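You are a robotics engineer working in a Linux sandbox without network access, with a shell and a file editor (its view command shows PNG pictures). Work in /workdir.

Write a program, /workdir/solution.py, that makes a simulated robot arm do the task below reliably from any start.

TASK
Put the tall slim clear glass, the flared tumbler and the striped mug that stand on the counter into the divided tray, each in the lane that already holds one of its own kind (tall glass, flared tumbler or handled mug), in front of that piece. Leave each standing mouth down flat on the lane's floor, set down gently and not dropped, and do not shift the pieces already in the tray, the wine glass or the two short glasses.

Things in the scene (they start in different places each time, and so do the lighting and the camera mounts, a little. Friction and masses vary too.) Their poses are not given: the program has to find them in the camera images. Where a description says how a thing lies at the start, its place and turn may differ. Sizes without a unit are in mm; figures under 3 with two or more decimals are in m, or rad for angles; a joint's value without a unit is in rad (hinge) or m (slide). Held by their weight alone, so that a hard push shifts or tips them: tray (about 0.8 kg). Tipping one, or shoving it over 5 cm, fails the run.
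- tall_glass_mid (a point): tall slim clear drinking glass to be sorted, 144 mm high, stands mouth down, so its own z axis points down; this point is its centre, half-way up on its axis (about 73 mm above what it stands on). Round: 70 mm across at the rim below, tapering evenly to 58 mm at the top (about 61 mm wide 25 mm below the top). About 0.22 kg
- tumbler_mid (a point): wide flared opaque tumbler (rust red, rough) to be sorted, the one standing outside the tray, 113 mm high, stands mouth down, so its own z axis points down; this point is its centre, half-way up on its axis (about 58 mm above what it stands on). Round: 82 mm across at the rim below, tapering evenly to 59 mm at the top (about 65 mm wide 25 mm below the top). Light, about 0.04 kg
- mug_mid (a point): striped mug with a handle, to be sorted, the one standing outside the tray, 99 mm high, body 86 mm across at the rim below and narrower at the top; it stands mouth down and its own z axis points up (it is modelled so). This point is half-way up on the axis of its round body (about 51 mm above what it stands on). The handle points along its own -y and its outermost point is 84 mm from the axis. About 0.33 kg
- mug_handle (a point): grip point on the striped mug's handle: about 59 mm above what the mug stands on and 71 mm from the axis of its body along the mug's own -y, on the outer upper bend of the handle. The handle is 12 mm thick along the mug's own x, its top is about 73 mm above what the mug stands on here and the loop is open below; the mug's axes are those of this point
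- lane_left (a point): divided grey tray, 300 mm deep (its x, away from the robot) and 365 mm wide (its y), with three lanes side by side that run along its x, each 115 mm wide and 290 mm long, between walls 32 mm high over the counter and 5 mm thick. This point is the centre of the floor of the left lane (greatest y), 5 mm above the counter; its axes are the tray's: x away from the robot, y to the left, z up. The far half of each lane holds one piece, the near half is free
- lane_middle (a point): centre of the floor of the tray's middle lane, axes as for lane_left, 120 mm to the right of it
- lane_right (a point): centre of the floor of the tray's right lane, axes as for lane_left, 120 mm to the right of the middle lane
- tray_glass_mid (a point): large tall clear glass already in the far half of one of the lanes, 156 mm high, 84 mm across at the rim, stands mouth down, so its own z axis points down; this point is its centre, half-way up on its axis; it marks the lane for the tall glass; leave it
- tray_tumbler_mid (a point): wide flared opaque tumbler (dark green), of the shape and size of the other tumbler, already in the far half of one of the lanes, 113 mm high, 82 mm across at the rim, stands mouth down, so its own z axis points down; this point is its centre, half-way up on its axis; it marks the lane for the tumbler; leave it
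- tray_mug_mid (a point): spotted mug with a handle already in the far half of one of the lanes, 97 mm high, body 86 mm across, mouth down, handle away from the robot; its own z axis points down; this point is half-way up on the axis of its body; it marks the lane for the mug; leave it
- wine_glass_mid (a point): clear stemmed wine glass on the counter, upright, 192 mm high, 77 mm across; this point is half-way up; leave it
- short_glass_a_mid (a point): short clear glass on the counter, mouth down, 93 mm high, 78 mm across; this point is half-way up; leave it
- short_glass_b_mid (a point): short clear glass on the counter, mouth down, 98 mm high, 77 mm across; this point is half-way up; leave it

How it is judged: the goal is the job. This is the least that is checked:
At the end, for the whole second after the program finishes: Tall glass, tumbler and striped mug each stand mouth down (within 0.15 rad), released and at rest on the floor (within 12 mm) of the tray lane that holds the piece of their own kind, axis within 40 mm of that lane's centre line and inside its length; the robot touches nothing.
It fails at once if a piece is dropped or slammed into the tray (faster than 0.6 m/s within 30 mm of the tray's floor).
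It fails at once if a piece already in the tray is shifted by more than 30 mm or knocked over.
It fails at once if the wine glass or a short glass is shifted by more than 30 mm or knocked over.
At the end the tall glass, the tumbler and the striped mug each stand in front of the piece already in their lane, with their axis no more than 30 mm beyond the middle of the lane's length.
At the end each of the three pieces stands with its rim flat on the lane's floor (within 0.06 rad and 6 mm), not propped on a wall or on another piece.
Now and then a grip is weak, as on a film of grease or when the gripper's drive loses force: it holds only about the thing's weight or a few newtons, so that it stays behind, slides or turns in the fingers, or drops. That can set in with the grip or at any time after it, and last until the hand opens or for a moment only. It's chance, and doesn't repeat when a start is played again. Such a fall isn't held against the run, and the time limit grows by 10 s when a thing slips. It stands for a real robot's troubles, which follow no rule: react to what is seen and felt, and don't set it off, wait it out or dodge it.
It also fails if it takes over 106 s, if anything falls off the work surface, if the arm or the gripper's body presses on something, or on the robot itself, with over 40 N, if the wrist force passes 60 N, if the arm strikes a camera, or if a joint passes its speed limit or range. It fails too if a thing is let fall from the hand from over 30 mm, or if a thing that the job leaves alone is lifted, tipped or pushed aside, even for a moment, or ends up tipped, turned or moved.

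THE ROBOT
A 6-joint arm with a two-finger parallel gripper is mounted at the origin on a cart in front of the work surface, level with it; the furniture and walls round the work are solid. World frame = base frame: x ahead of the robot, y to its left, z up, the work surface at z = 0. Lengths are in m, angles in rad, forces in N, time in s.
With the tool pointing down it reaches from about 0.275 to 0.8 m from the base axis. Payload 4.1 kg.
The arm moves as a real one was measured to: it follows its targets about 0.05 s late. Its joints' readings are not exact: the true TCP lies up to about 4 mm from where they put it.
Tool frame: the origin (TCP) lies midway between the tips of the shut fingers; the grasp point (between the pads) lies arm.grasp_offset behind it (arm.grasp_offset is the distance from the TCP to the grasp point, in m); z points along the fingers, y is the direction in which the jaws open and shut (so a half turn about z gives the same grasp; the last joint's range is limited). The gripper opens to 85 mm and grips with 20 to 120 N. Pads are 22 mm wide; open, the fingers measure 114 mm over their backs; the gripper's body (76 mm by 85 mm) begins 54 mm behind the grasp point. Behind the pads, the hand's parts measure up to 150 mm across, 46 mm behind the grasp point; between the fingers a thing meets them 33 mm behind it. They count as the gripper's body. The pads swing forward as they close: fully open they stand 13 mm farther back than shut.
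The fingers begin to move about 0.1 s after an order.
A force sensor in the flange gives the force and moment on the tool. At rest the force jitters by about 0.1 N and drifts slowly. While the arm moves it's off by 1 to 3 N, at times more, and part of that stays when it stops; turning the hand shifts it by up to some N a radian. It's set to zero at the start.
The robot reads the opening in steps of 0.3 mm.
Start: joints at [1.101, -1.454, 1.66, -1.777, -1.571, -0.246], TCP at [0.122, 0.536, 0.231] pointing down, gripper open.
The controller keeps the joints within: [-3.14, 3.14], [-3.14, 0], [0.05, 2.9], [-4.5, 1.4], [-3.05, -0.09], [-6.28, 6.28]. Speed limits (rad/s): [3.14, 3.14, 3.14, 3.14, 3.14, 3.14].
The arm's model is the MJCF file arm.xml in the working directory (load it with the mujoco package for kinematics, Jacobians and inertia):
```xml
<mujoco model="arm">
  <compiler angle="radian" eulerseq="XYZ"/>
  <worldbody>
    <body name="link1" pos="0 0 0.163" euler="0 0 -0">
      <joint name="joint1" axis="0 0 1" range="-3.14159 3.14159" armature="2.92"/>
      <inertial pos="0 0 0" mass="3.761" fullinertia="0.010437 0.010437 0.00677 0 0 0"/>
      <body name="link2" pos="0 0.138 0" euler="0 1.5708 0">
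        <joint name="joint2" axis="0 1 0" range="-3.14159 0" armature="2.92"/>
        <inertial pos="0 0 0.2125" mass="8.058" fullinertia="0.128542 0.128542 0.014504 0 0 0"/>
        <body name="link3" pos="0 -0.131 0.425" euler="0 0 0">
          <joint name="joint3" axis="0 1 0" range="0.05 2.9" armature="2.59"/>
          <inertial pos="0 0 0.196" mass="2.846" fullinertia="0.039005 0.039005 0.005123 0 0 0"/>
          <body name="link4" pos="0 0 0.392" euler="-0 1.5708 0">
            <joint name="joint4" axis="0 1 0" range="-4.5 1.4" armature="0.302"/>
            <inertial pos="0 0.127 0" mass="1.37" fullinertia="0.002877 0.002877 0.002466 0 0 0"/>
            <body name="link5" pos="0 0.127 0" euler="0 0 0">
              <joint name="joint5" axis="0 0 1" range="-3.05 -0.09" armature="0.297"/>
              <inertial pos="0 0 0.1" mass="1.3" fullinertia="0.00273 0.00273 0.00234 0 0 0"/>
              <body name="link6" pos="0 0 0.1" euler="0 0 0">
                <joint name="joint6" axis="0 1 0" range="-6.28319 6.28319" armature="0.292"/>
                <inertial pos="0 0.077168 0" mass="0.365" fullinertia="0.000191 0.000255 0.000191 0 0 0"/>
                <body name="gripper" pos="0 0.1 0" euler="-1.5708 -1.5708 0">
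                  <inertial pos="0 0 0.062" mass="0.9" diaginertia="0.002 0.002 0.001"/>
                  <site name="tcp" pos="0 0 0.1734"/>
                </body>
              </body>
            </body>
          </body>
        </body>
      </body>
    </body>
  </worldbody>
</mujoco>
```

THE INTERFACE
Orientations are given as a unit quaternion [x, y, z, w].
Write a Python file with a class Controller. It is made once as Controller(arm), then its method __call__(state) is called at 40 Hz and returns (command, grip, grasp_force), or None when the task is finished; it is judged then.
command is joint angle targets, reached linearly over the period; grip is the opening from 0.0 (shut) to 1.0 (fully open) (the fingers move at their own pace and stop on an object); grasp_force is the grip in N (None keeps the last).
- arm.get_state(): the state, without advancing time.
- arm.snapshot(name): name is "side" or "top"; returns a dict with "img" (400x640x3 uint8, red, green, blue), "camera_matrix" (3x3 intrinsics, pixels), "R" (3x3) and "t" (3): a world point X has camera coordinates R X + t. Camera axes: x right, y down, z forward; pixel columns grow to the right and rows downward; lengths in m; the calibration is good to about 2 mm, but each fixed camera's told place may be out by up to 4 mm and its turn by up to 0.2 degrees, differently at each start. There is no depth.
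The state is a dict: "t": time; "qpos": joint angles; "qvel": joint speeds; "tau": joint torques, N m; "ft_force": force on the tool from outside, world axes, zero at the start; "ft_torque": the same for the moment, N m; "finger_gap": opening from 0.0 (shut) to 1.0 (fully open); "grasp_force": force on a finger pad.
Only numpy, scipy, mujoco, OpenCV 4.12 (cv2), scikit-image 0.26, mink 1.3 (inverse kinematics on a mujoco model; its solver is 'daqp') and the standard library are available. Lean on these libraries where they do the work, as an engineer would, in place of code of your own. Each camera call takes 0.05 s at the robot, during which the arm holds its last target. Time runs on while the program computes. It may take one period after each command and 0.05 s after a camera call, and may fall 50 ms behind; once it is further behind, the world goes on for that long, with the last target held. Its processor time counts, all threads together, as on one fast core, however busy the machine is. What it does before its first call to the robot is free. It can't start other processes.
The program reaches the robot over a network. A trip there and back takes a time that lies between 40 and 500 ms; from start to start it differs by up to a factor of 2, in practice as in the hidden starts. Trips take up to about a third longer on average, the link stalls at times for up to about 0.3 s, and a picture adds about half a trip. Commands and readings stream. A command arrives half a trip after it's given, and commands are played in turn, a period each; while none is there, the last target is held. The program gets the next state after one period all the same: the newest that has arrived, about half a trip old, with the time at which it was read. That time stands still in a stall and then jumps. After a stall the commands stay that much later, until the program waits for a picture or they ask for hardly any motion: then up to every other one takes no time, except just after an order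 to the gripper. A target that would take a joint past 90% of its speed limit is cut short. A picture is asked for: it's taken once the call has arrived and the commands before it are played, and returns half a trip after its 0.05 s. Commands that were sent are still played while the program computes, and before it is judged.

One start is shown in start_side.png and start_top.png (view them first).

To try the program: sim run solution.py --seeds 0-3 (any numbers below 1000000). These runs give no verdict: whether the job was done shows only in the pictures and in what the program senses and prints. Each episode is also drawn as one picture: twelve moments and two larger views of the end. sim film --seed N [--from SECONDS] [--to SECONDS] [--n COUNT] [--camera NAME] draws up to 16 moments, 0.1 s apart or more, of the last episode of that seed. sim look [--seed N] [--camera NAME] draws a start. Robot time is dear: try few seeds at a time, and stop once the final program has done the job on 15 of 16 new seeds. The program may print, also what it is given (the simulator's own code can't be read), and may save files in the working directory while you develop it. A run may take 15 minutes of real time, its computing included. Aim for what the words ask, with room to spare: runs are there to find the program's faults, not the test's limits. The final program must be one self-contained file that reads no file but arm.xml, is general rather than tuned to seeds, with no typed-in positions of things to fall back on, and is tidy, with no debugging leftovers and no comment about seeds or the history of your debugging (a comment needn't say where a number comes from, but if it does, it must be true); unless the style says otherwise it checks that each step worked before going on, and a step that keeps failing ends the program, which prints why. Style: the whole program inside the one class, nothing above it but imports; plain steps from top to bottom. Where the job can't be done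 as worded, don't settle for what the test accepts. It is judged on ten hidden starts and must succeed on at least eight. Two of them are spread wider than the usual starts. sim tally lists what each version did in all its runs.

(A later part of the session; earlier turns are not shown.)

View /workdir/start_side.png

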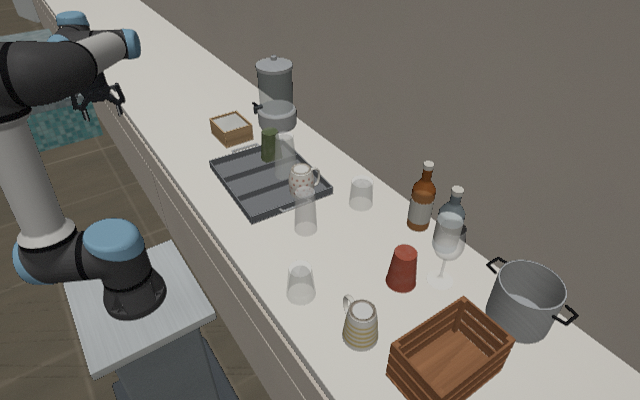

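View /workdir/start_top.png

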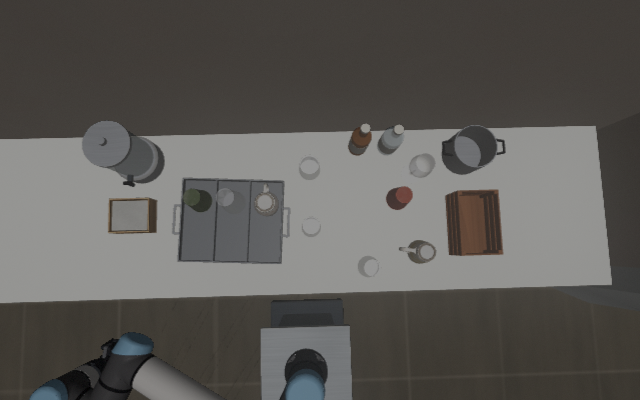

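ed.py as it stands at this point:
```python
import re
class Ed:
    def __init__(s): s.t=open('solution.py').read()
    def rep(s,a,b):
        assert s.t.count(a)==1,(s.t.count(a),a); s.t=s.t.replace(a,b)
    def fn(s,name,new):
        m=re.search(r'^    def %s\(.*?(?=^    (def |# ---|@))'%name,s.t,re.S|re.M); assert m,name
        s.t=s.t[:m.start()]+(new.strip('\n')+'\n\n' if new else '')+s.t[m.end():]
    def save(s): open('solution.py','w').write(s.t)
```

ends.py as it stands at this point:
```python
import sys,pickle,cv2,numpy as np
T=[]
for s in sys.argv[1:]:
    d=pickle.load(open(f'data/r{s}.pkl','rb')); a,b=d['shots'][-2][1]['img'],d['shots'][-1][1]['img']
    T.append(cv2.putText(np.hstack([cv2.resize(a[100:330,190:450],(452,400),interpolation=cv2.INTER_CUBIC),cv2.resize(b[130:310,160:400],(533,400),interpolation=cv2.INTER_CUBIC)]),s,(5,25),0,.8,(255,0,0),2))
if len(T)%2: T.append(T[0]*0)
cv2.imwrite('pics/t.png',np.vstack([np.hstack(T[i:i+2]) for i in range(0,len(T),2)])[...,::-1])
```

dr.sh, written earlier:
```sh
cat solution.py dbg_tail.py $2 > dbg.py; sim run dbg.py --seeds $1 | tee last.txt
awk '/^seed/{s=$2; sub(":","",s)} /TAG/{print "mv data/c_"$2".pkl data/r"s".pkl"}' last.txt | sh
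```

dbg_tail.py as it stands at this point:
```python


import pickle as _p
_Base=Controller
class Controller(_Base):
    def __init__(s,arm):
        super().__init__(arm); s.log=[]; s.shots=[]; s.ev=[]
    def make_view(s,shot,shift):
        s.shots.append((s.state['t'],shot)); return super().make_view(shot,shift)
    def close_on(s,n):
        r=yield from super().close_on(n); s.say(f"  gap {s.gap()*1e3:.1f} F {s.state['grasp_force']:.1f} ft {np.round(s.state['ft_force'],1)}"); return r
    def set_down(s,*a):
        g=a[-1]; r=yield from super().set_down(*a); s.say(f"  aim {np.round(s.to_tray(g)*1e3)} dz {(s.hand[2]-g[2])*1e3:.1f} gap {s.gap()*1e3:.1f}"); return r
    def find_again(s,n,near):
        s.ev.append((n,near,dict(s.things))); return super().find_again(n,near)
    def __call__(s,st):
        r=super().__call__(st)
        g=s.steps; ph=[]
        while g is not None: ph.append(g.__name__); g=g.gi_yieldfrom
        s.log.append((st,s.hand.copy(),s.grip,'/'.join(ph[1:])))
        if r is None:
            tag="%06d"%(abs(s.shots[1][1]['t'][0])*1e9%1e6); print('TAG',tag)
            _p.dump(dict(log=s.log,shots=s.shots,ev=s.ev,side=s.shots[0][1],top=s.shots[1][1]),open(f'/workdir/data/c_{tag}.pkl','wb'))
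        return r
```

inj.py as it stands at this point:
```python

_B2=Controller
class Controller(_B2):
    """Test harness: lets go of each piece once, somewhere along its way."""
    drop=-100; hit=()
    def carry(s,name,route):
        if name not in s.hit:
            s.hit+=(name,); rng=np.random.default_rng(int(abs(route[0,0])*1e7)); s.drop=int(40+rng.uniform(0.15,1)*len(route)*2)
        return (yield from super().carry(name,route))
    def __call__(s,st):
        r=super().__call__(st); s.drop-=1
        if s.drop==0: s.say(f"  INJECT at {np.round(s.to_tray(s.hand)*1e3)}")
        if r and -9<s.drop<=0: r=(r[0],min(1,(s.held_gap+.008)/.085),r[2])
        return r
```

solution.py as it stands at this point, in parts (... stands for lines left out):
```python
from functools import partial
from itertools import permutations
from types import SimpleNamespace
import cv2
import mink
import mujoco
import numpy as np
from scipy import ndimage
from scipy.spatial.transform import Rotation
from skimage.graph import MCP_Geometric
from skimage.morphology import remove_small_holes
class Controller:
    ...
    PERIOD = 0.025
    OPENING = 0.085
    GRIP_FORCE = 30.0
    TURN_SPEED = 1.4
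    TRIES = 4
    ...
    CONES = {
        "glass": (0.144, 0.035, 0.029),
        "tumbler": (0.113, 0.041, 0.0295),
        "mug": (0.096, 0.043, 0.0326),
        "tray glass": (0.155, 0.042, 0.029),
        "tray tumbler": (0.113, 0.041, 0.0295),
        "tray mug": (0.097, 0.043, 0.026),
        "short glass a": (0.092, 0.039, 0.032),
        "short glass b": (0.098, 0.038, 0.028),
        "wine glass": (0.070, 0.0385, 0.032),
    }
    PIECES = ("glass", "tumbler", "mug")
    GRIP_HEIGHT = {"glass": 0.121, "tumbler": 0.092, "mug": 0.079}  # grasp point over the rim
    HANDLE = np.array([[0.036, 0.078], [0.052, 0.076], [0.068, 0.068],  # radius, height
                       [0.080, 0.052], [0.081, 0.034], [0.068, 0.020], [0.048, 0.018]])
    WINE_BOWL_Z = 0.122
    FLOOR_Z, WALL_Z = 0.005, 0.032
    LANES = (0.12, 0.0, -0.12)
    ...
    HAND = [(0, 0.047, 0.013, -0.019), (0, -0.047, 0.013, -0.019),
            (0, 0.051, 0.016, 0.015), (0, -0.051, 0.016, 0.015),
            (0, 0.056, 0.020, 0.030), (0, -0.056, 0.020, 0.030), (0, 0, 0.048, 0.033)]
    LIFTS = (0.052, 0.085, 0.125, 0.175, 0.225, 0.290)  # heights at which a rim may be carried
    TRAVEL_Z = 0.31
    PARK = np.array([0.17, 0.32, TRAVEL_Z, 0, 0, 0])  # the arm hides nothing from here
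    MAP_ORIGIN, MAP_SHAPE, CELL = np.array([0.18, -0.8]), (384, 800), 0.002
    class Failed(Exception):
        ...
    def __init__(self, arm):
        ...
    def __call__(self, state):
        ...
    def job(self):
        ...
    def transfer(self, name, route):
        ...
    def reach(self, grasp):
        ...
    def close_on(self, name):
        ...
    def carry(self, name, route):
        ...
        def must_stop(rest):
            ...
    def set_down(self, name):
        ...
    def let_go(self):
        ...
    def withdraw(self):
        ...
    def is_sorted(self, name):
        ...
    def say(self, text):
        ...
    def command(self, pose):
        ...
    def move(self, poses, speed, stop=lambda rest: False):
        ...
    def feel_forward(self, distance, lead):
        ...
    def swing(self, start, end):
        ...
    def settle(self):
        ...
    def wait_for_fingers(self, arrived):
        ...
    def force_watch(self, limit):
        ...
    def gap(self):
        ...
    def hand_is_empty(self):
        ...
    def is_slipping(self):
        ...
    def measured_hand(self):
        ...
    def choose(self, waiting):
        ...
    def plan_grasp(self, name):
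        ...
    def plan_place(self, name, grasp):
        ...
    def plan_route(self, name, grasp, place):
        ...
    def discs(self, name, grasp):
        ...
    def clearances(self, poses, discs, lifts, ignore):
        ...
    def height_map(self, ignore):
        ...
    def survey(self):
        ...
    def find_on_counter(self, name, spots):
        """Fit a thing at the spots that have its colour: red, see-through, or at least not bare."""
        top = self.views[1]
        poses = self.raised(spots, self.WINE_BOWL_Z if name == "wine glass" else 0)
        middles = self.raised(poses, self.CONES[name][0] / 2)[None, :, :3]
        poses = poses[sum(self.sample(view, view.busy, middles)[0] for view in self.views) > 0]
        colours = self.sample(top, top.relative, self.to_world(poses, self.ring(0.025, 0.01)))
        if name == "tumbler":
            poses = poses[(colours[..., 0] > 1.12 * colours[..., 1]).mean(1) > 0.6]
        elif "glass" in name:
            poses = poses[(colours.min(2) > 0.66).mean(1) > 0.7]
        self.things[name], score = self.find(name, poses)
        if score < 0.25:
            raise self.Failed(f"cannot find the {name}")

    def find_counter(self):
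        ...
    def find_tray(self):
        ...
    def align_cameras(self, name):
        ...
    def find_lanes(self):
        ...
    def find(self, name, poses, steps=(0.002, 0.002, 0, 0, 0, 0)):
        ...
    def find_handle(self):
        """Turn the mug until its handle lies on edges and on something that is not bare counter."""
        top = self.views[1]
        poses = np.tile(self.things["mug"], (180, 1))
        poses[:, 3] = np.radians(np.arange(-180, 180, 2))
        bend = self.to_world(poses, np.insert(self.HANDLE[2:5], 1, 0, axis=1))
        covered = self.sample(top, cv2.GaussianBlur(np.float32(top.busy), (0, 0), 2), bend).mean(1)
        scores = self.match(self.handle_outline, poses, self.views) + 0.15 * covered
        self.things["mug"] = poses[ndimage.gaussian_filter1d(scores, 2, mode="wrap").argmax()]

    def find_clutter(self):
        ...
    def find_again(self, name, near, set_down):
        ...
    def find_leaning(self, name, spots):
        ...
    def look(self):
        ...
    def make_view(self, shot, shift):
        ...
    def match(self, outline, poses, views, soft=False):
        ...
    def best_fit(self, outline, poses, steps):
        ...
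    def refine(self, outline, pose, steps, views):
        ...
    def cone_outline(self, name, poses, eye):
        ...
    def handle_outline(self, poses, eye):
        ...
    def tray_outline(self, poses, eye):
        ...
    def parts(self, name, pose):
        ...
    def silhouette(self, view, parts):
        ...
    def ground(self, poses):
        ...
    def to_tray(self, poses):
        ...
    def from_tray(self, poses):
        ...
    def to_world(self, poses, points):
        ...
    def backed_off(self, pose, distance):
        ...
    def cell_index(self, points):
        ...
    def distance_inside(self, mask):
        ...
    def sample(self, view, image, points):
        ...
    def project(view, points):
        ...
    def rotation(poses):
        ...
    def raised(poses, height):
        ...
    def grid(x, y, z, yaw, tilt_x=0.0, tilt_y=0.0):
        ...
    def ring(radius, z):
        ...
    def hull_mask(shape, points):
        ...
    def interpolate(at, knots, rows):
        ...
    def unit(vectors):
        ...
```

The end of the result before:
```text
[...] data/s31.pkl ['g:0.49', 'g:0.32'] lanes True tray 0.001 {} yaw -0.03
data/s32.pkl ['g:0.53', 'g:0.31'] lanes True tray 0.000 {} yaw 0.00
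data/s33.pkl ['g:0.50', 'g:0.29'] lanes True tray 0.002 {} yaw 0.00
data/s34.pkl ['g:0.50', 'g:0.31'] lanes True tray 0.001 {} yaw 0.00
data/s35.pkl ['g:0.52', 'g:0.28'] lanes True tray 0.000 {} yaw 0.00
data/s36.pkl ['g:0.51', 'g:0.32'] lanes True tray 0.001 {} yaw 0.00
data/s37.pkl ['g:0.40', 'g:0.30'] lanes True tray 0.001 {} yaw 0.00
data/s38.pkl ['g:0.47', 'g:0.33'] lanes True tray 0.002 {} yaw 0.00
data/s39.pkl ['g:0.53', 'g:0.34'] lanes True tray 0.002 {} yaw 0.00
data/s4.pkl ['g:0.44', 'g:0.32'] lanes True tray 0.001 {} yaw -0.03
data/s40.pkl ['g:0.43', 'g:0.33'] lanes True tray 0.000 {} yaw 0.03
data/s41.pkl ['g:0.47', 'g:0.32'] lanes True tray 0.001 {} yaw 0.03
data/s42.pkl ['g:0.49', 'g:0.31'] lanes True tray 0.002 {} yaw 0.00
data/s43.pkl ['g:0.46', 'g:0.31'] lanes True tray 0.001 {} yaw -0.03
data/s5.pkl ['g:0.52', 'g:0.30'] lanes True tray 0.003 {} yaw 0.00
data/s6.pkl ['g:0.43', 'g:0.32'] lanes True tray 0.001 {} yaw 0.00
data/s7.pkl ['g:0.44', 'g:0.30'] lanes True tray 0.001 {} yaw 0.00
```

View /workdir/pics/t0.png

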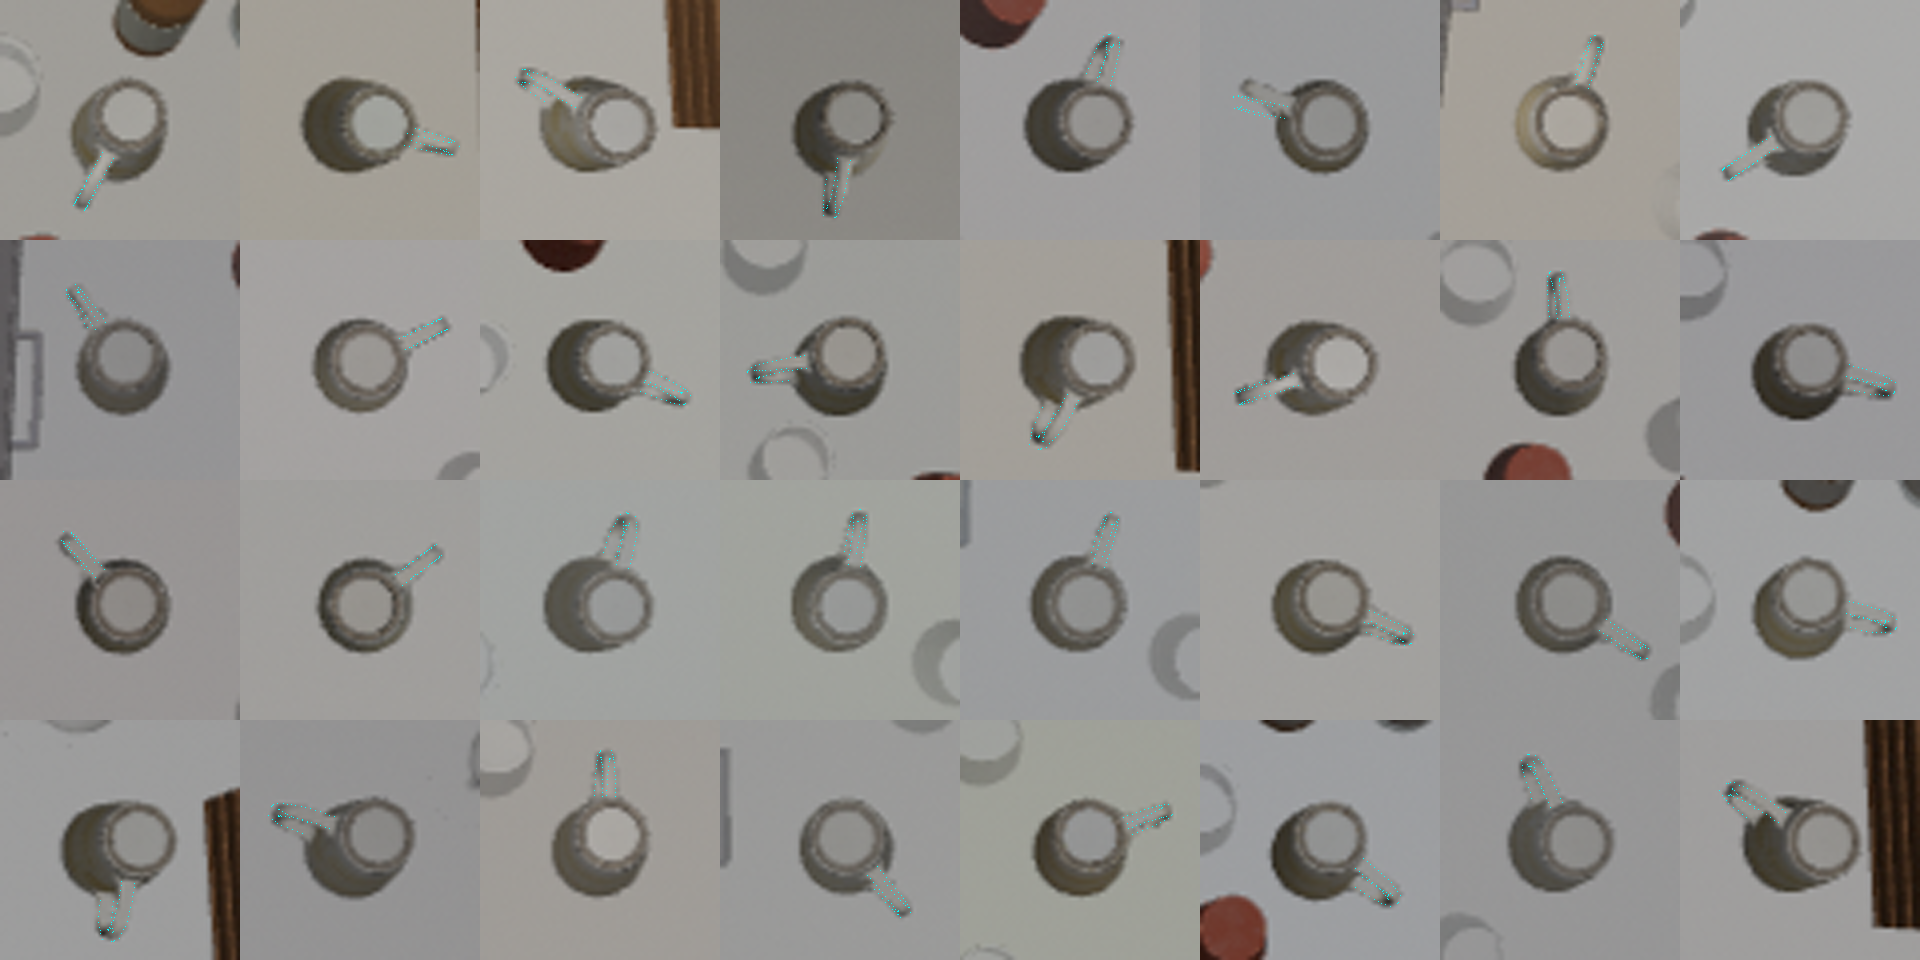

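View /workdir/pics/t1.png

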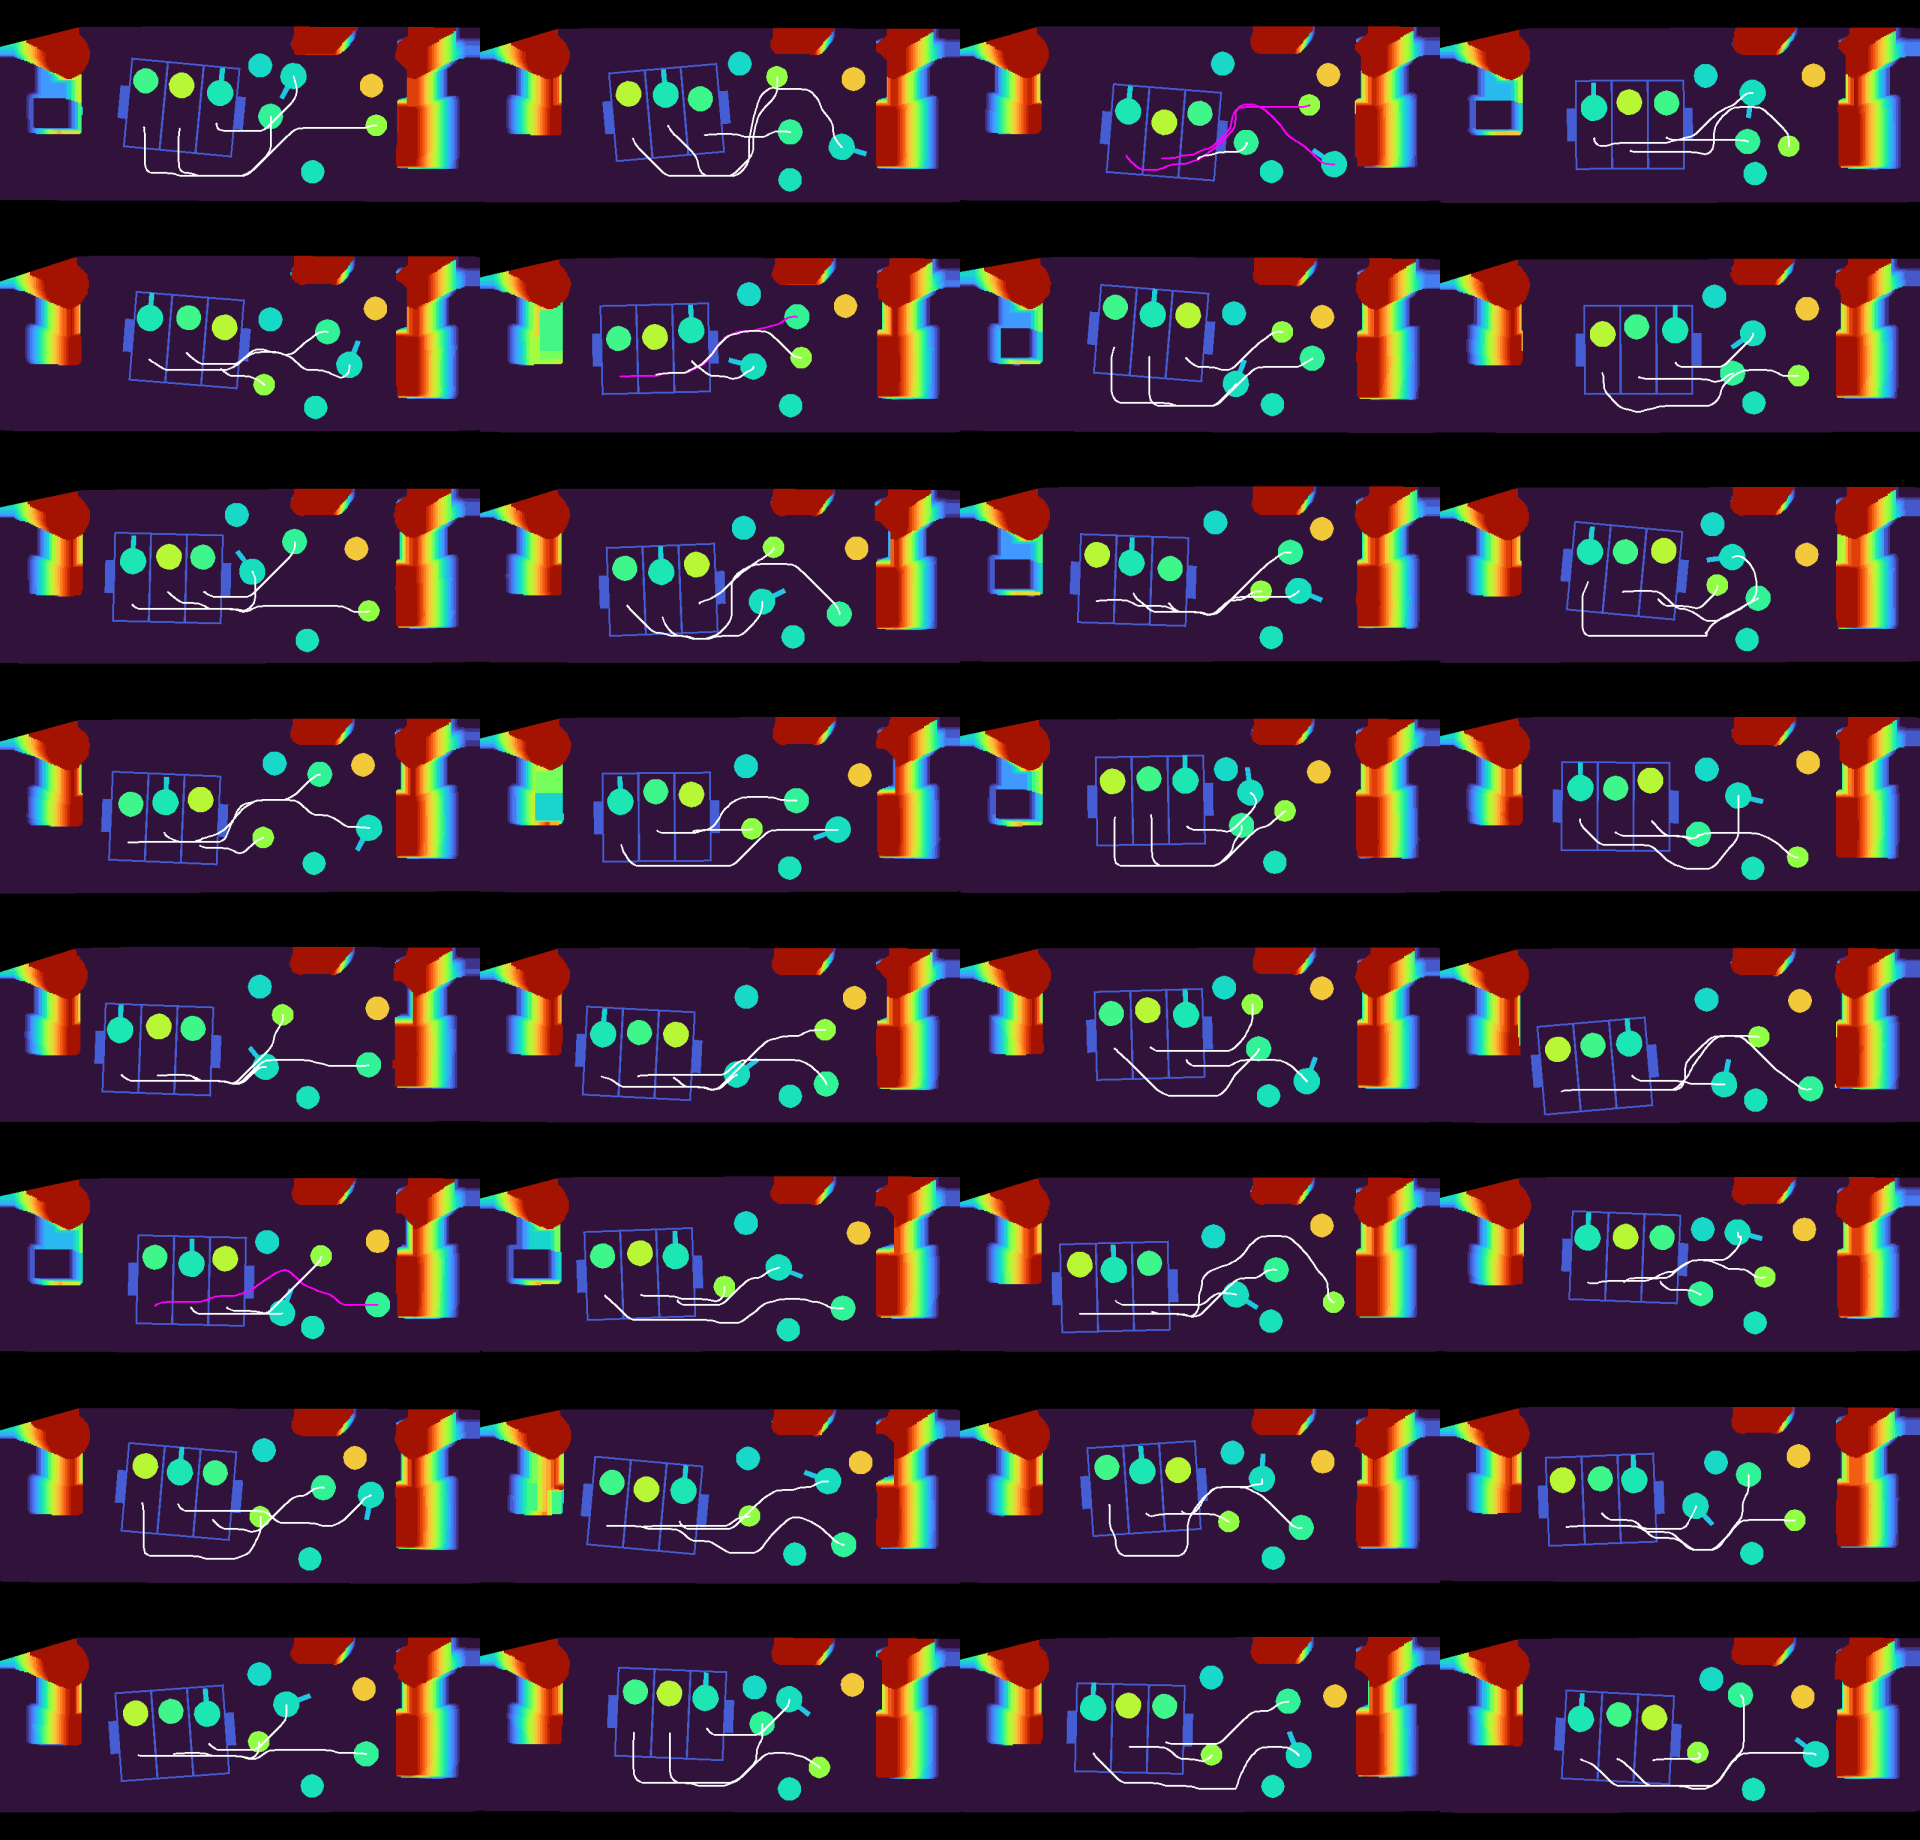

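```bash
cd /workdir; cat > e5.py <<'E'
from ed import Ed
e=Ed()
e.rep('''        scores = self.match(self.handle_outline, poses, self.views) + 0.15 * covered
        self.things["mug"] = poses[ndimage.gaussian_filter1d(scores, 2, mode="wrap").argmax()]
''','''        scores = ndimage.gaussian_filter1d(self.match(self.handle_outline, poses, self.views), 2, mode="wrap")
        close = (scores.argmax() + np.arange(-8, 9)) % len(poses)
        self.things["mug"] = poses[close[(scores + 0.5 * covered)[close].argmax()]]
''')
e.rep("None) + 4\n","None) + 2\n")
e.rep('''        if score < 0.25:
            raise self.Failed(f"cannot find the {name}")''','''        if score < (0.28 if name in self.PIECES else 0.18):
            raise self.Failed(f"cannot find the {name}")''')
e.save()
E
python e5.py; OMP_NUM_THREADS=1 python stress.py
python - <<'E'
t=open('dbg_tail.py').read()
a=t.index("    def set_down"); b=t.index("    def __call__")
t=t[:a]+'''    def set_down(s,n):
        r=yield from super().set_down(n); s.say(f"  at {np.round((s.to_tray(s.hand)-[0,s.lane[n]])*1e3)} dz {(s.hand[2]-s.ground(s.hand)-s.GRIP_HEIGHT[n])*1e3:.1f} gap {s.gap()*1e3:.1f}"); return r
    def find(s,*a):
        r=super().find(*a)
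        if s.ev: print('        fit',len(a[1]),None if r[0] is None else np.round(r[0],3),round(r[1],2))
        return r
    def find_again(s,n,near,sd):
        s.ev.append((n,near,sd,dict(s.things))); return super().find_again(n,near,sd)
'''+t[b:]
open('dbg_tail.py','w').write(t)
E
cat > inj.py <<'E'

_B2=Controller
class Controller(_B2):
    """Test harness: mug and tumbler are let go over a wall, the glass during lowering; first reach is 15 mm off."""
    drop=-100; hit=(); cur=None; off=True
    def reach(s,g):
        g=g.copy()
        if s.off: g[:3]+=0.016*s.rotation(g)[:,1]; s.off=False
        r=yield from super().reach(g); s.say(f"  reach moved {np.round((s.hand-g)[:3]@s.rotation(g)*1e3)}"); return r
    def carry(s,name,route):
        s.cur=name; r=yield from super().carry(name,route); s.cur=None
        if name=='glass' and name not in s.hit: s.hit+=(name,); s.drop=75
        return r
    def __call__(s,st):
        r=super().__call__(st); s.drop-=1
        if s.cur in('mug','tumbler') and s.cur not in s.hit and (np.abs(s.to_tray(s.hand))<[.175,.21]).all(): s.hit+=(s.cur,); s.drop=0
        if s.drop==0: s.say(f"  INJECT at {np.round(s.to_tray(s.hand)*1e3)}")
        if r and -5<s.drop<=0: r=(r[0],min(1,(s.held_gap+.005)/.085),r[2])
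        return r
E
sh dr.sh 11-14 inj.py | grep -v "drawn"; python ends.py 11 12 13 14
```

View /workdir/pics/t0.png

View /workdir/pics/t.png

```text
data/s0.pkl ['g:0.47', 'g:0.31'] lanes True tray 0.002 {} yaw 0.00
data/s1.pkl ['g:0.52', 'g:0.32'] lanes True tray 0.002 {} yaw -0.03
data/s2.pkl ['g:0.50', 'g:0.28'] lanes True tray 0.002 {} yaw 0.00
data/s20.pkl ['g:0.44', 'g:0.26'] lanes True tray 0.002 {'short glass a': 0.236} yaw 0.00
data/s21.pkl ['g:0.40', 'g:0.32'] lanes True tray 0.002 {} yaw 0.03
data/s22.pkl ['g:0.54', 'g:0.32'] lanes True tray 0.005 {} yaw 0.00
data/s23.pkl ['g:0.42', 'g:0.29'] lanes True tray 0.002 {} yaw 0.00
data/s24.pkl ['g:0.49', 'g:0.30'] lanes True tray 0.001 {} yaw 0.00
data/s25.pkl ['g:0.46', 'g:0.31'] lanes True tray 0.000 {'short glass b': 0.419, 'short glass a': 0.327} yaw 0.00
data/s26.pkl ['g:0.50', 'g:0.30'] lanes True tray 0.005 {} yaw 0.00
data/s27.pkl ['g:0.51', 'g:0.32'] lanes True tray 0.002 {} yaw 0.00
data/s28.pkl ['g:0.45', 'g:0.33'] lanes True tray 0.003 {} yaw 0.00
data/s29.pkl ['g:0.47', 'g:0.31'] lanes True tray 0.002 {} yaw 0.00
data/s3.pkl ['g:0.45', 'g:0.33'] lanes True tray 0.004 {} yaw 0.00
data/s30.pkl ['g:0.46', 'g:0.29'] lanes True tray 0.001 {} yaw 0.00
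data/s31.pkl ['g:0.50', 'g:0.32'] lanes True tray 0.001 {} yaw 0.00
data/s32.pkl ['g:0.54', 'g:0.32'] lanes True tray 0.002 {} yaw 0.00
data/s33.pkl ['g:0.52', 'g:0.30'] lanes True tray 0.002 {} yaw 0.00
data/s34.pkl ['g:0.50', 'g:0.32'] lanes True tray 0.002 {} yaw 0.03
data/s35.pkl ['g:0.53', 'g:0.29'] lanes True tray 0.000 {} yaw 0.00
data/s36.pkl ['g:0.51', 'g:0.33'] lanes True tray 0.001 {} yaw 0.03
data/s37.pkl ['g:0.41', 'g:0.31'] lanes True tray 0.002 {} yaw 0.00
data/s38.pkl ['g:0.47', 'g:0.34'] lanes True tray 0.002 {} yaw 0.00
data/s39.pkl ['g:0.55', 'g:0.35'] lanes True tray 0.004 {} yaw 0.00
data/s4.pkl ['g:0.45', 'g:0.33'] lanes True tray 0.001 {} yaw 0.00
data/s40.pkl ['g:0.44', 'g:0.34'] lanes True tray 0.002 {} yaw 0.00
data/s41.pkl ['g:0.48', 'g:0.32'] lanes True tray 0.001 {} yaw 0.03
data/s42.pkl ['g:0.50', 'g:0.32'] lanes True tray 0.001 {} yaw 0.00
data/s43.pkl ['g:0.47', 'g:0.31'] lanes True tray 0.001 {} yaw -0.03
data/s5.pkl ['g:0.52', 'g:0.30'] lanes True tray 0.003 {} yaw 0.00
data/s6.pkl ['g:0.44', 'g:0.33'] lanes True tray 0.000 {} yaw 0.00
data/s7.pkl ['g:0.45', 'g:0.31'] lanes True tray 0.001 {} yaw 0.00
seed 11: stopped at 56.60 s: the force at the wrist passed 60 N (56.6 s, 6.3 s of it while the program computed)
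  peaks (forces smoothed over 0.04 s; joint_speed as a share of its limit): {'wrist_N': 60.91, 'joint_speed': 0.48}
  printed:
      0.0 s: fetching the tumbler
     10.7 s:   reach moved [ 0. -6.  0.]
     11.3 s:   gap 62.7 F 32.6 ft [-1.8  1.6  6.5]
     14.5 s:   INJECT at [ -98. -209.]
     15.1 s: the tumbler slipped on the way
     17.3 s:   at [ -91. -241.] dz 26.5 gap 59.7
     17.3 s: the tumbler was not felt to meet the ground as it should
            fit 358 [0.396 0.138 0.005 0.    0.    0.   ] 0.6
            fit 12888 [0.396 0.139 0.006 0.    0.017 0.001] 0.6
     20.2 s: the tumbler stands (-96, -255) mm from its lane's centre
     20.2 s: fetching the tumbler
     25.8 s:   reach moved [0. 0. 0.]
     26.4 s:   gap 62.7 F 30.9 ft [-4.9  0.8 11.4]
     33.2 s:   at [-80.  -0.] dz 1.1 gap 62.4
            fit 49 [0.436 0.394 0.005 0.    0.    0.   ] 0.56
     36.0 s: the tumbler stands (-80, 4) mm from its lane's centre
     36.0 s: fetching the mug
     42.0 s:   reach moved [ 0. -0.  0.]
     42.6 s:   gap 69.2 F 30.5 ft [-4.1  3.2 14.7]
     46.4 s:   INJECT at [-106. -207.]
     47.7 s: the mug slipped on the way
     47.7 s:   at [-90.  -4.] dz 47.0 gap 58.0
     47.7 s: the mug was not felt to meet the ground as it should
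            fit 1131 [0.493 0.27  0.005 0.    0.    0.   ] 0.26
            fit 40716 [0.491 0.281 0.009 0.    0.172 0.021] 0.31
     50.5 s: the mug leans (-15, 17) mm from its lane's centre
     50.5 s: fetching the mug
     56.5 s:   reach moved [0. 0. 2.]
     56.5 s: the fingers met something on the way down to the mug
seed 12: stopped at 57.99 s: the force at the wrist passed 60 N (57.99 s, 9.98 s of it while the program computed)
  peaks (forces smoothed over 0.04 s; joint_speed as a share of its limit): {'wrist_N': 63.23, 'joint_speed': 0.62}
  printed:
      0.0 s: fetching the glass
      9.4 s:   reach moved [-0. -6.  0.]
     10.0 s:   gap 61.6 F 30.5 ft [ 0.  -1.3  5.7]
     15.5 s:   INJECT at [-64. 120.]
     16.0 s:   at [-64.  -0.] dz 20.5 gap 57.8
     16.0 s: the glass was not felt to meet the ground as it should
            fit 380 [0.461 0.4   0.005 0.    0.    0.   ] 0.31
            fit 13680 [ 0.462  0.398  0.016  0.     0.317 -0.037] 0.28
     18.8 s: the glass stands (-65, -5) mm from its lane's centre
     18.8 s: fetching the mug
     25.1 s:   reach moved [-0. -0.  0.]
     25.6 s:   gap 69.2 F 30.9 ft [-1.9  2.4 10.2]
     28.8 s:   INJECT at [ -54. -206.]
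     30.0 s: the mug slipped on the way
     30.0 s:   at [-45.  -6.] dz 47.0 gap 57.2
     30.0 s: the mug was not felt to meet the ground as it should
            fit 3562 [0.577 0.194 0.005 0.    0.    0.   ] 0.36
            fit 128232 [ 0.448  0.226  0.013  0.     0.242 -0.101] 0.4
     33.0 s: the mug leans (-63, -106) mm from its lane's centre
     33.0 s: fetching the glass
     42.2 s:   reach moved [ 0. 18. 37.]
     42.2 s: the fingers met something on the way down to the glass
            fit 554 [0.484 0.443 0.005 0.    0.    0.   ] 0.29
            fit 19944 [ 0.484  0.444  0.004  0.     0.007 -0.003] 0.3
     44.4 s: the glass stands (-63, -6) mm from its lane's centre
     44.4 s: fetching the mug
     50.1 s:   reach moved [0. 0. 1.]
     50.1 s: the fingers met something on the way down to the mug
            fit 727 [0.451 0.231 0.005 0.    0.    0.   ] 0.29
            fit 26172 [0.442 0.236 0.01  0.    0.146 0.063] 0.41
     52.5 s: the mug leans (-70, -97) mm from its lane's centre
     52.5 s: fetching the mug
     57.9 s:   reach moved [0. 0. 5.]
     57.9 s: the fingers met something on the way down to the mug
seed 13: stopped at 104.97 s: the force at the wrist passed 60 N (104.97 s, 10.07 s of it while the program computed)
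  peaks (forces smoothed over 0.04 s; joint_speed as a share of its limit): {'wrist_N': 60.73, 'joint_speed': 0.48}
  printed:
      0.0 s: fetching the glass
     10.5 s:   reach moved [ 0. -6.  0.]
     11.4 s:   gap 59.1 F 11.1 ft [3.9 1.2 1.2]
     11.8 s: the glass slipped on the way
     13.5 s:   at [ -40. -543.] dz 2.1 gap 58.3
     13.5 s:   INJECT at [ -40. -423.]
            fit 49 [ 0.554 -0.252  0.     0.     0.     0.   ] 0.54
     17.7 s: the glass stands (-37, -539) mm from its lane's centre
     17.7 s: fetching the glass
     24.5 s:   reach moved [ 0. -0.  0.]
     25.3 s:   gap 58.8 F 32.4 ft [ 1.7 -0.1  3.7]
     34.8 s:   at [-66.  -0.] dz 0.5 gap 58.8
            fit 49 [0.551 0.287 0.005 0.    0.    0.   ] 0.37
     37.7 s: the glass stands (-66, -1) mm from its lane's centre
     37.7 s: fetching the mug
     43.7 s:   reach moved [0. 0. 0.]
     44.2 s:   gap 69.2 F 31.0 ft [-1.   1.3 12.4]
     45.8 s:   INJECT at [ -61. -210.]
     46.4 s: the mug slipped on the way
     47.1 s:   at [-51.  -7.] dz 42.8 gap 62.4
     47.1 s: the mug was not felt to meet the ground as it should
            fit 930 [0.574 0.047 0.005 0.    0.    0.   ] 0.32
            fit 21996 [ 0.588  0.063  0.004  0.     0.131 -0.167] 0.4
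     50.2 s: the mug leans (-19, 16) mm from its lane's centre
     50.2 s: fetching the tumbler
     57.1 s:   reach moved [ 0. -0.  0.]
     57.7 s:   gap 62.1 F 33.5 ft [2.7 1.9 5.4]
     62.0 s:   INJECT at [-174.   -8.]
     62.6 s: the tumbler slipped on the way
     63.6 s:   at [-91.  -1.] dz 40.1 gap 59.1
     63.6 s: the tumbler was not felt to meet the ground as it should
            fit 466 [0.503 0.184 0.005 0.    0.    0.   ] 0.2
            fit 16776 [0.499 0.183 0.02  0.    0.022 0.377] 0.6
     66.8 s: the tumbler leans (-113, 12) mm from its lane's centre
     66.8 s: fetching the tumbler
     72.6 s:   reach moved [-0.  0.  0.]
     73.2 s:   gap 62.4 F 31.7 ft [4.3 1.2 3.4]
     78.5 s:   at [-64.   0.] dz 2.8 gap 62.4
            fit 49 [0.548 0.167 0.005 0.    0.    0.   ] 0.6
     81.6 s: the tumbler stands (-63, -1) mm from its lane's centre
     81.6 s: fetching the mug
     88.0 s:   reach moved [ 0. -6.  9.]
     88.0 s: the fingers met something on the way down to the mug
            fit 684 [0.576 0.052 0.005 0.    0.    0.   ] 0.34
            fit 24624 [ 0.588  0.065  0.006  0.     0.114 -0.185] 0.42
     90.9 s: the mug leans (-20, 19) mm from its lane's centre
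     90.9 s: fetching the mug
     96.5 s:   reach moved [ 0.  0. 14.]
     96.5 s: the fingers met something on the way down to the mug
            fit 665 [0.569 0.035 0.005 0.    0.    0.   ] 0.34
            fit 23940 [ 0.569  0.036  0.011  0.     0.184 -0.097] 0.39
     99.3 s: the mug leans (-37, -12) mm from its lane's centre
     99.3 s: fetching the mug
    104.8 s:   reach moved [0. 0. 6.]
    104.8 s: the fingers met something on the way down to the mug
seed 14: ran (39.42 s, 5.7 s of it while the program computed)
  peaks (forces smoothed over 0.04 s; joint_speed as a share of its limit): {'wrist_N': 25.57, 'joint_speed': 0.41}
  printed:
      0.0 s: fetching the glass
     10.6 s:   reach moved [-0. -6.  0.]
     11.2 s:   gap 61.3 F 30.8 ft [-0.1 -2.1  5.2]
     16.7 s:   INJECT at [-76.  -0.]
     17.2 s:   at [-76.  -0.] dz 20.6 gap 57.8
     17.2 s: the glass was not felt to meet the ground as it should
            fit 282 [0.548 0.082 0.005 0.    0.    0.   ] 0.4
            fit 10152 [ 0.567  0.095  0.004  0.     0.082 -0.129] 0.41
     20.3 s: the glass leans (-59, 2) mm from its lane's centre
     20.3 s: fetching the mug
     27.3 s:   reach moved [0. 0. 0.]
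     27.8 s:   gap 69.0 F 33.3 ft [-1.6  1.2  7.2]
     32.5 s:   INJECT at [-173.  117.]
     33.1 s: the mug slipped on the way
     33.7 s:   at [-93.   1.] dz 45.0 gap 63.0
     33.7 s: the mug was not felt to meet the ground as it should
            fit 840 [0.614 0.248 0.005 0.    0.    0.   ] 0.15
            fit 30240 [ 0.72   0.198  0.016  0.    -0.218 -0.454] 0.25
    Stopped at 36.7 s: the mug has fallen over or is lost
    TAG 553898
4 run
Traceback (most recent call last):
  File "/workdir/ends.py", line 4, in <module>
    d=pickle.load(open(f'data/r{s}.pkl','rb')); a,b=d['shots'][-2][1]['img'],d['shots'][-1][1]['img']
                  ~~~~^^^^^^^^^^^^^^^^^^^^^^^
FileNotFoundError: [Errno 2] No such file or directory: 'data/r13.pkl'
```

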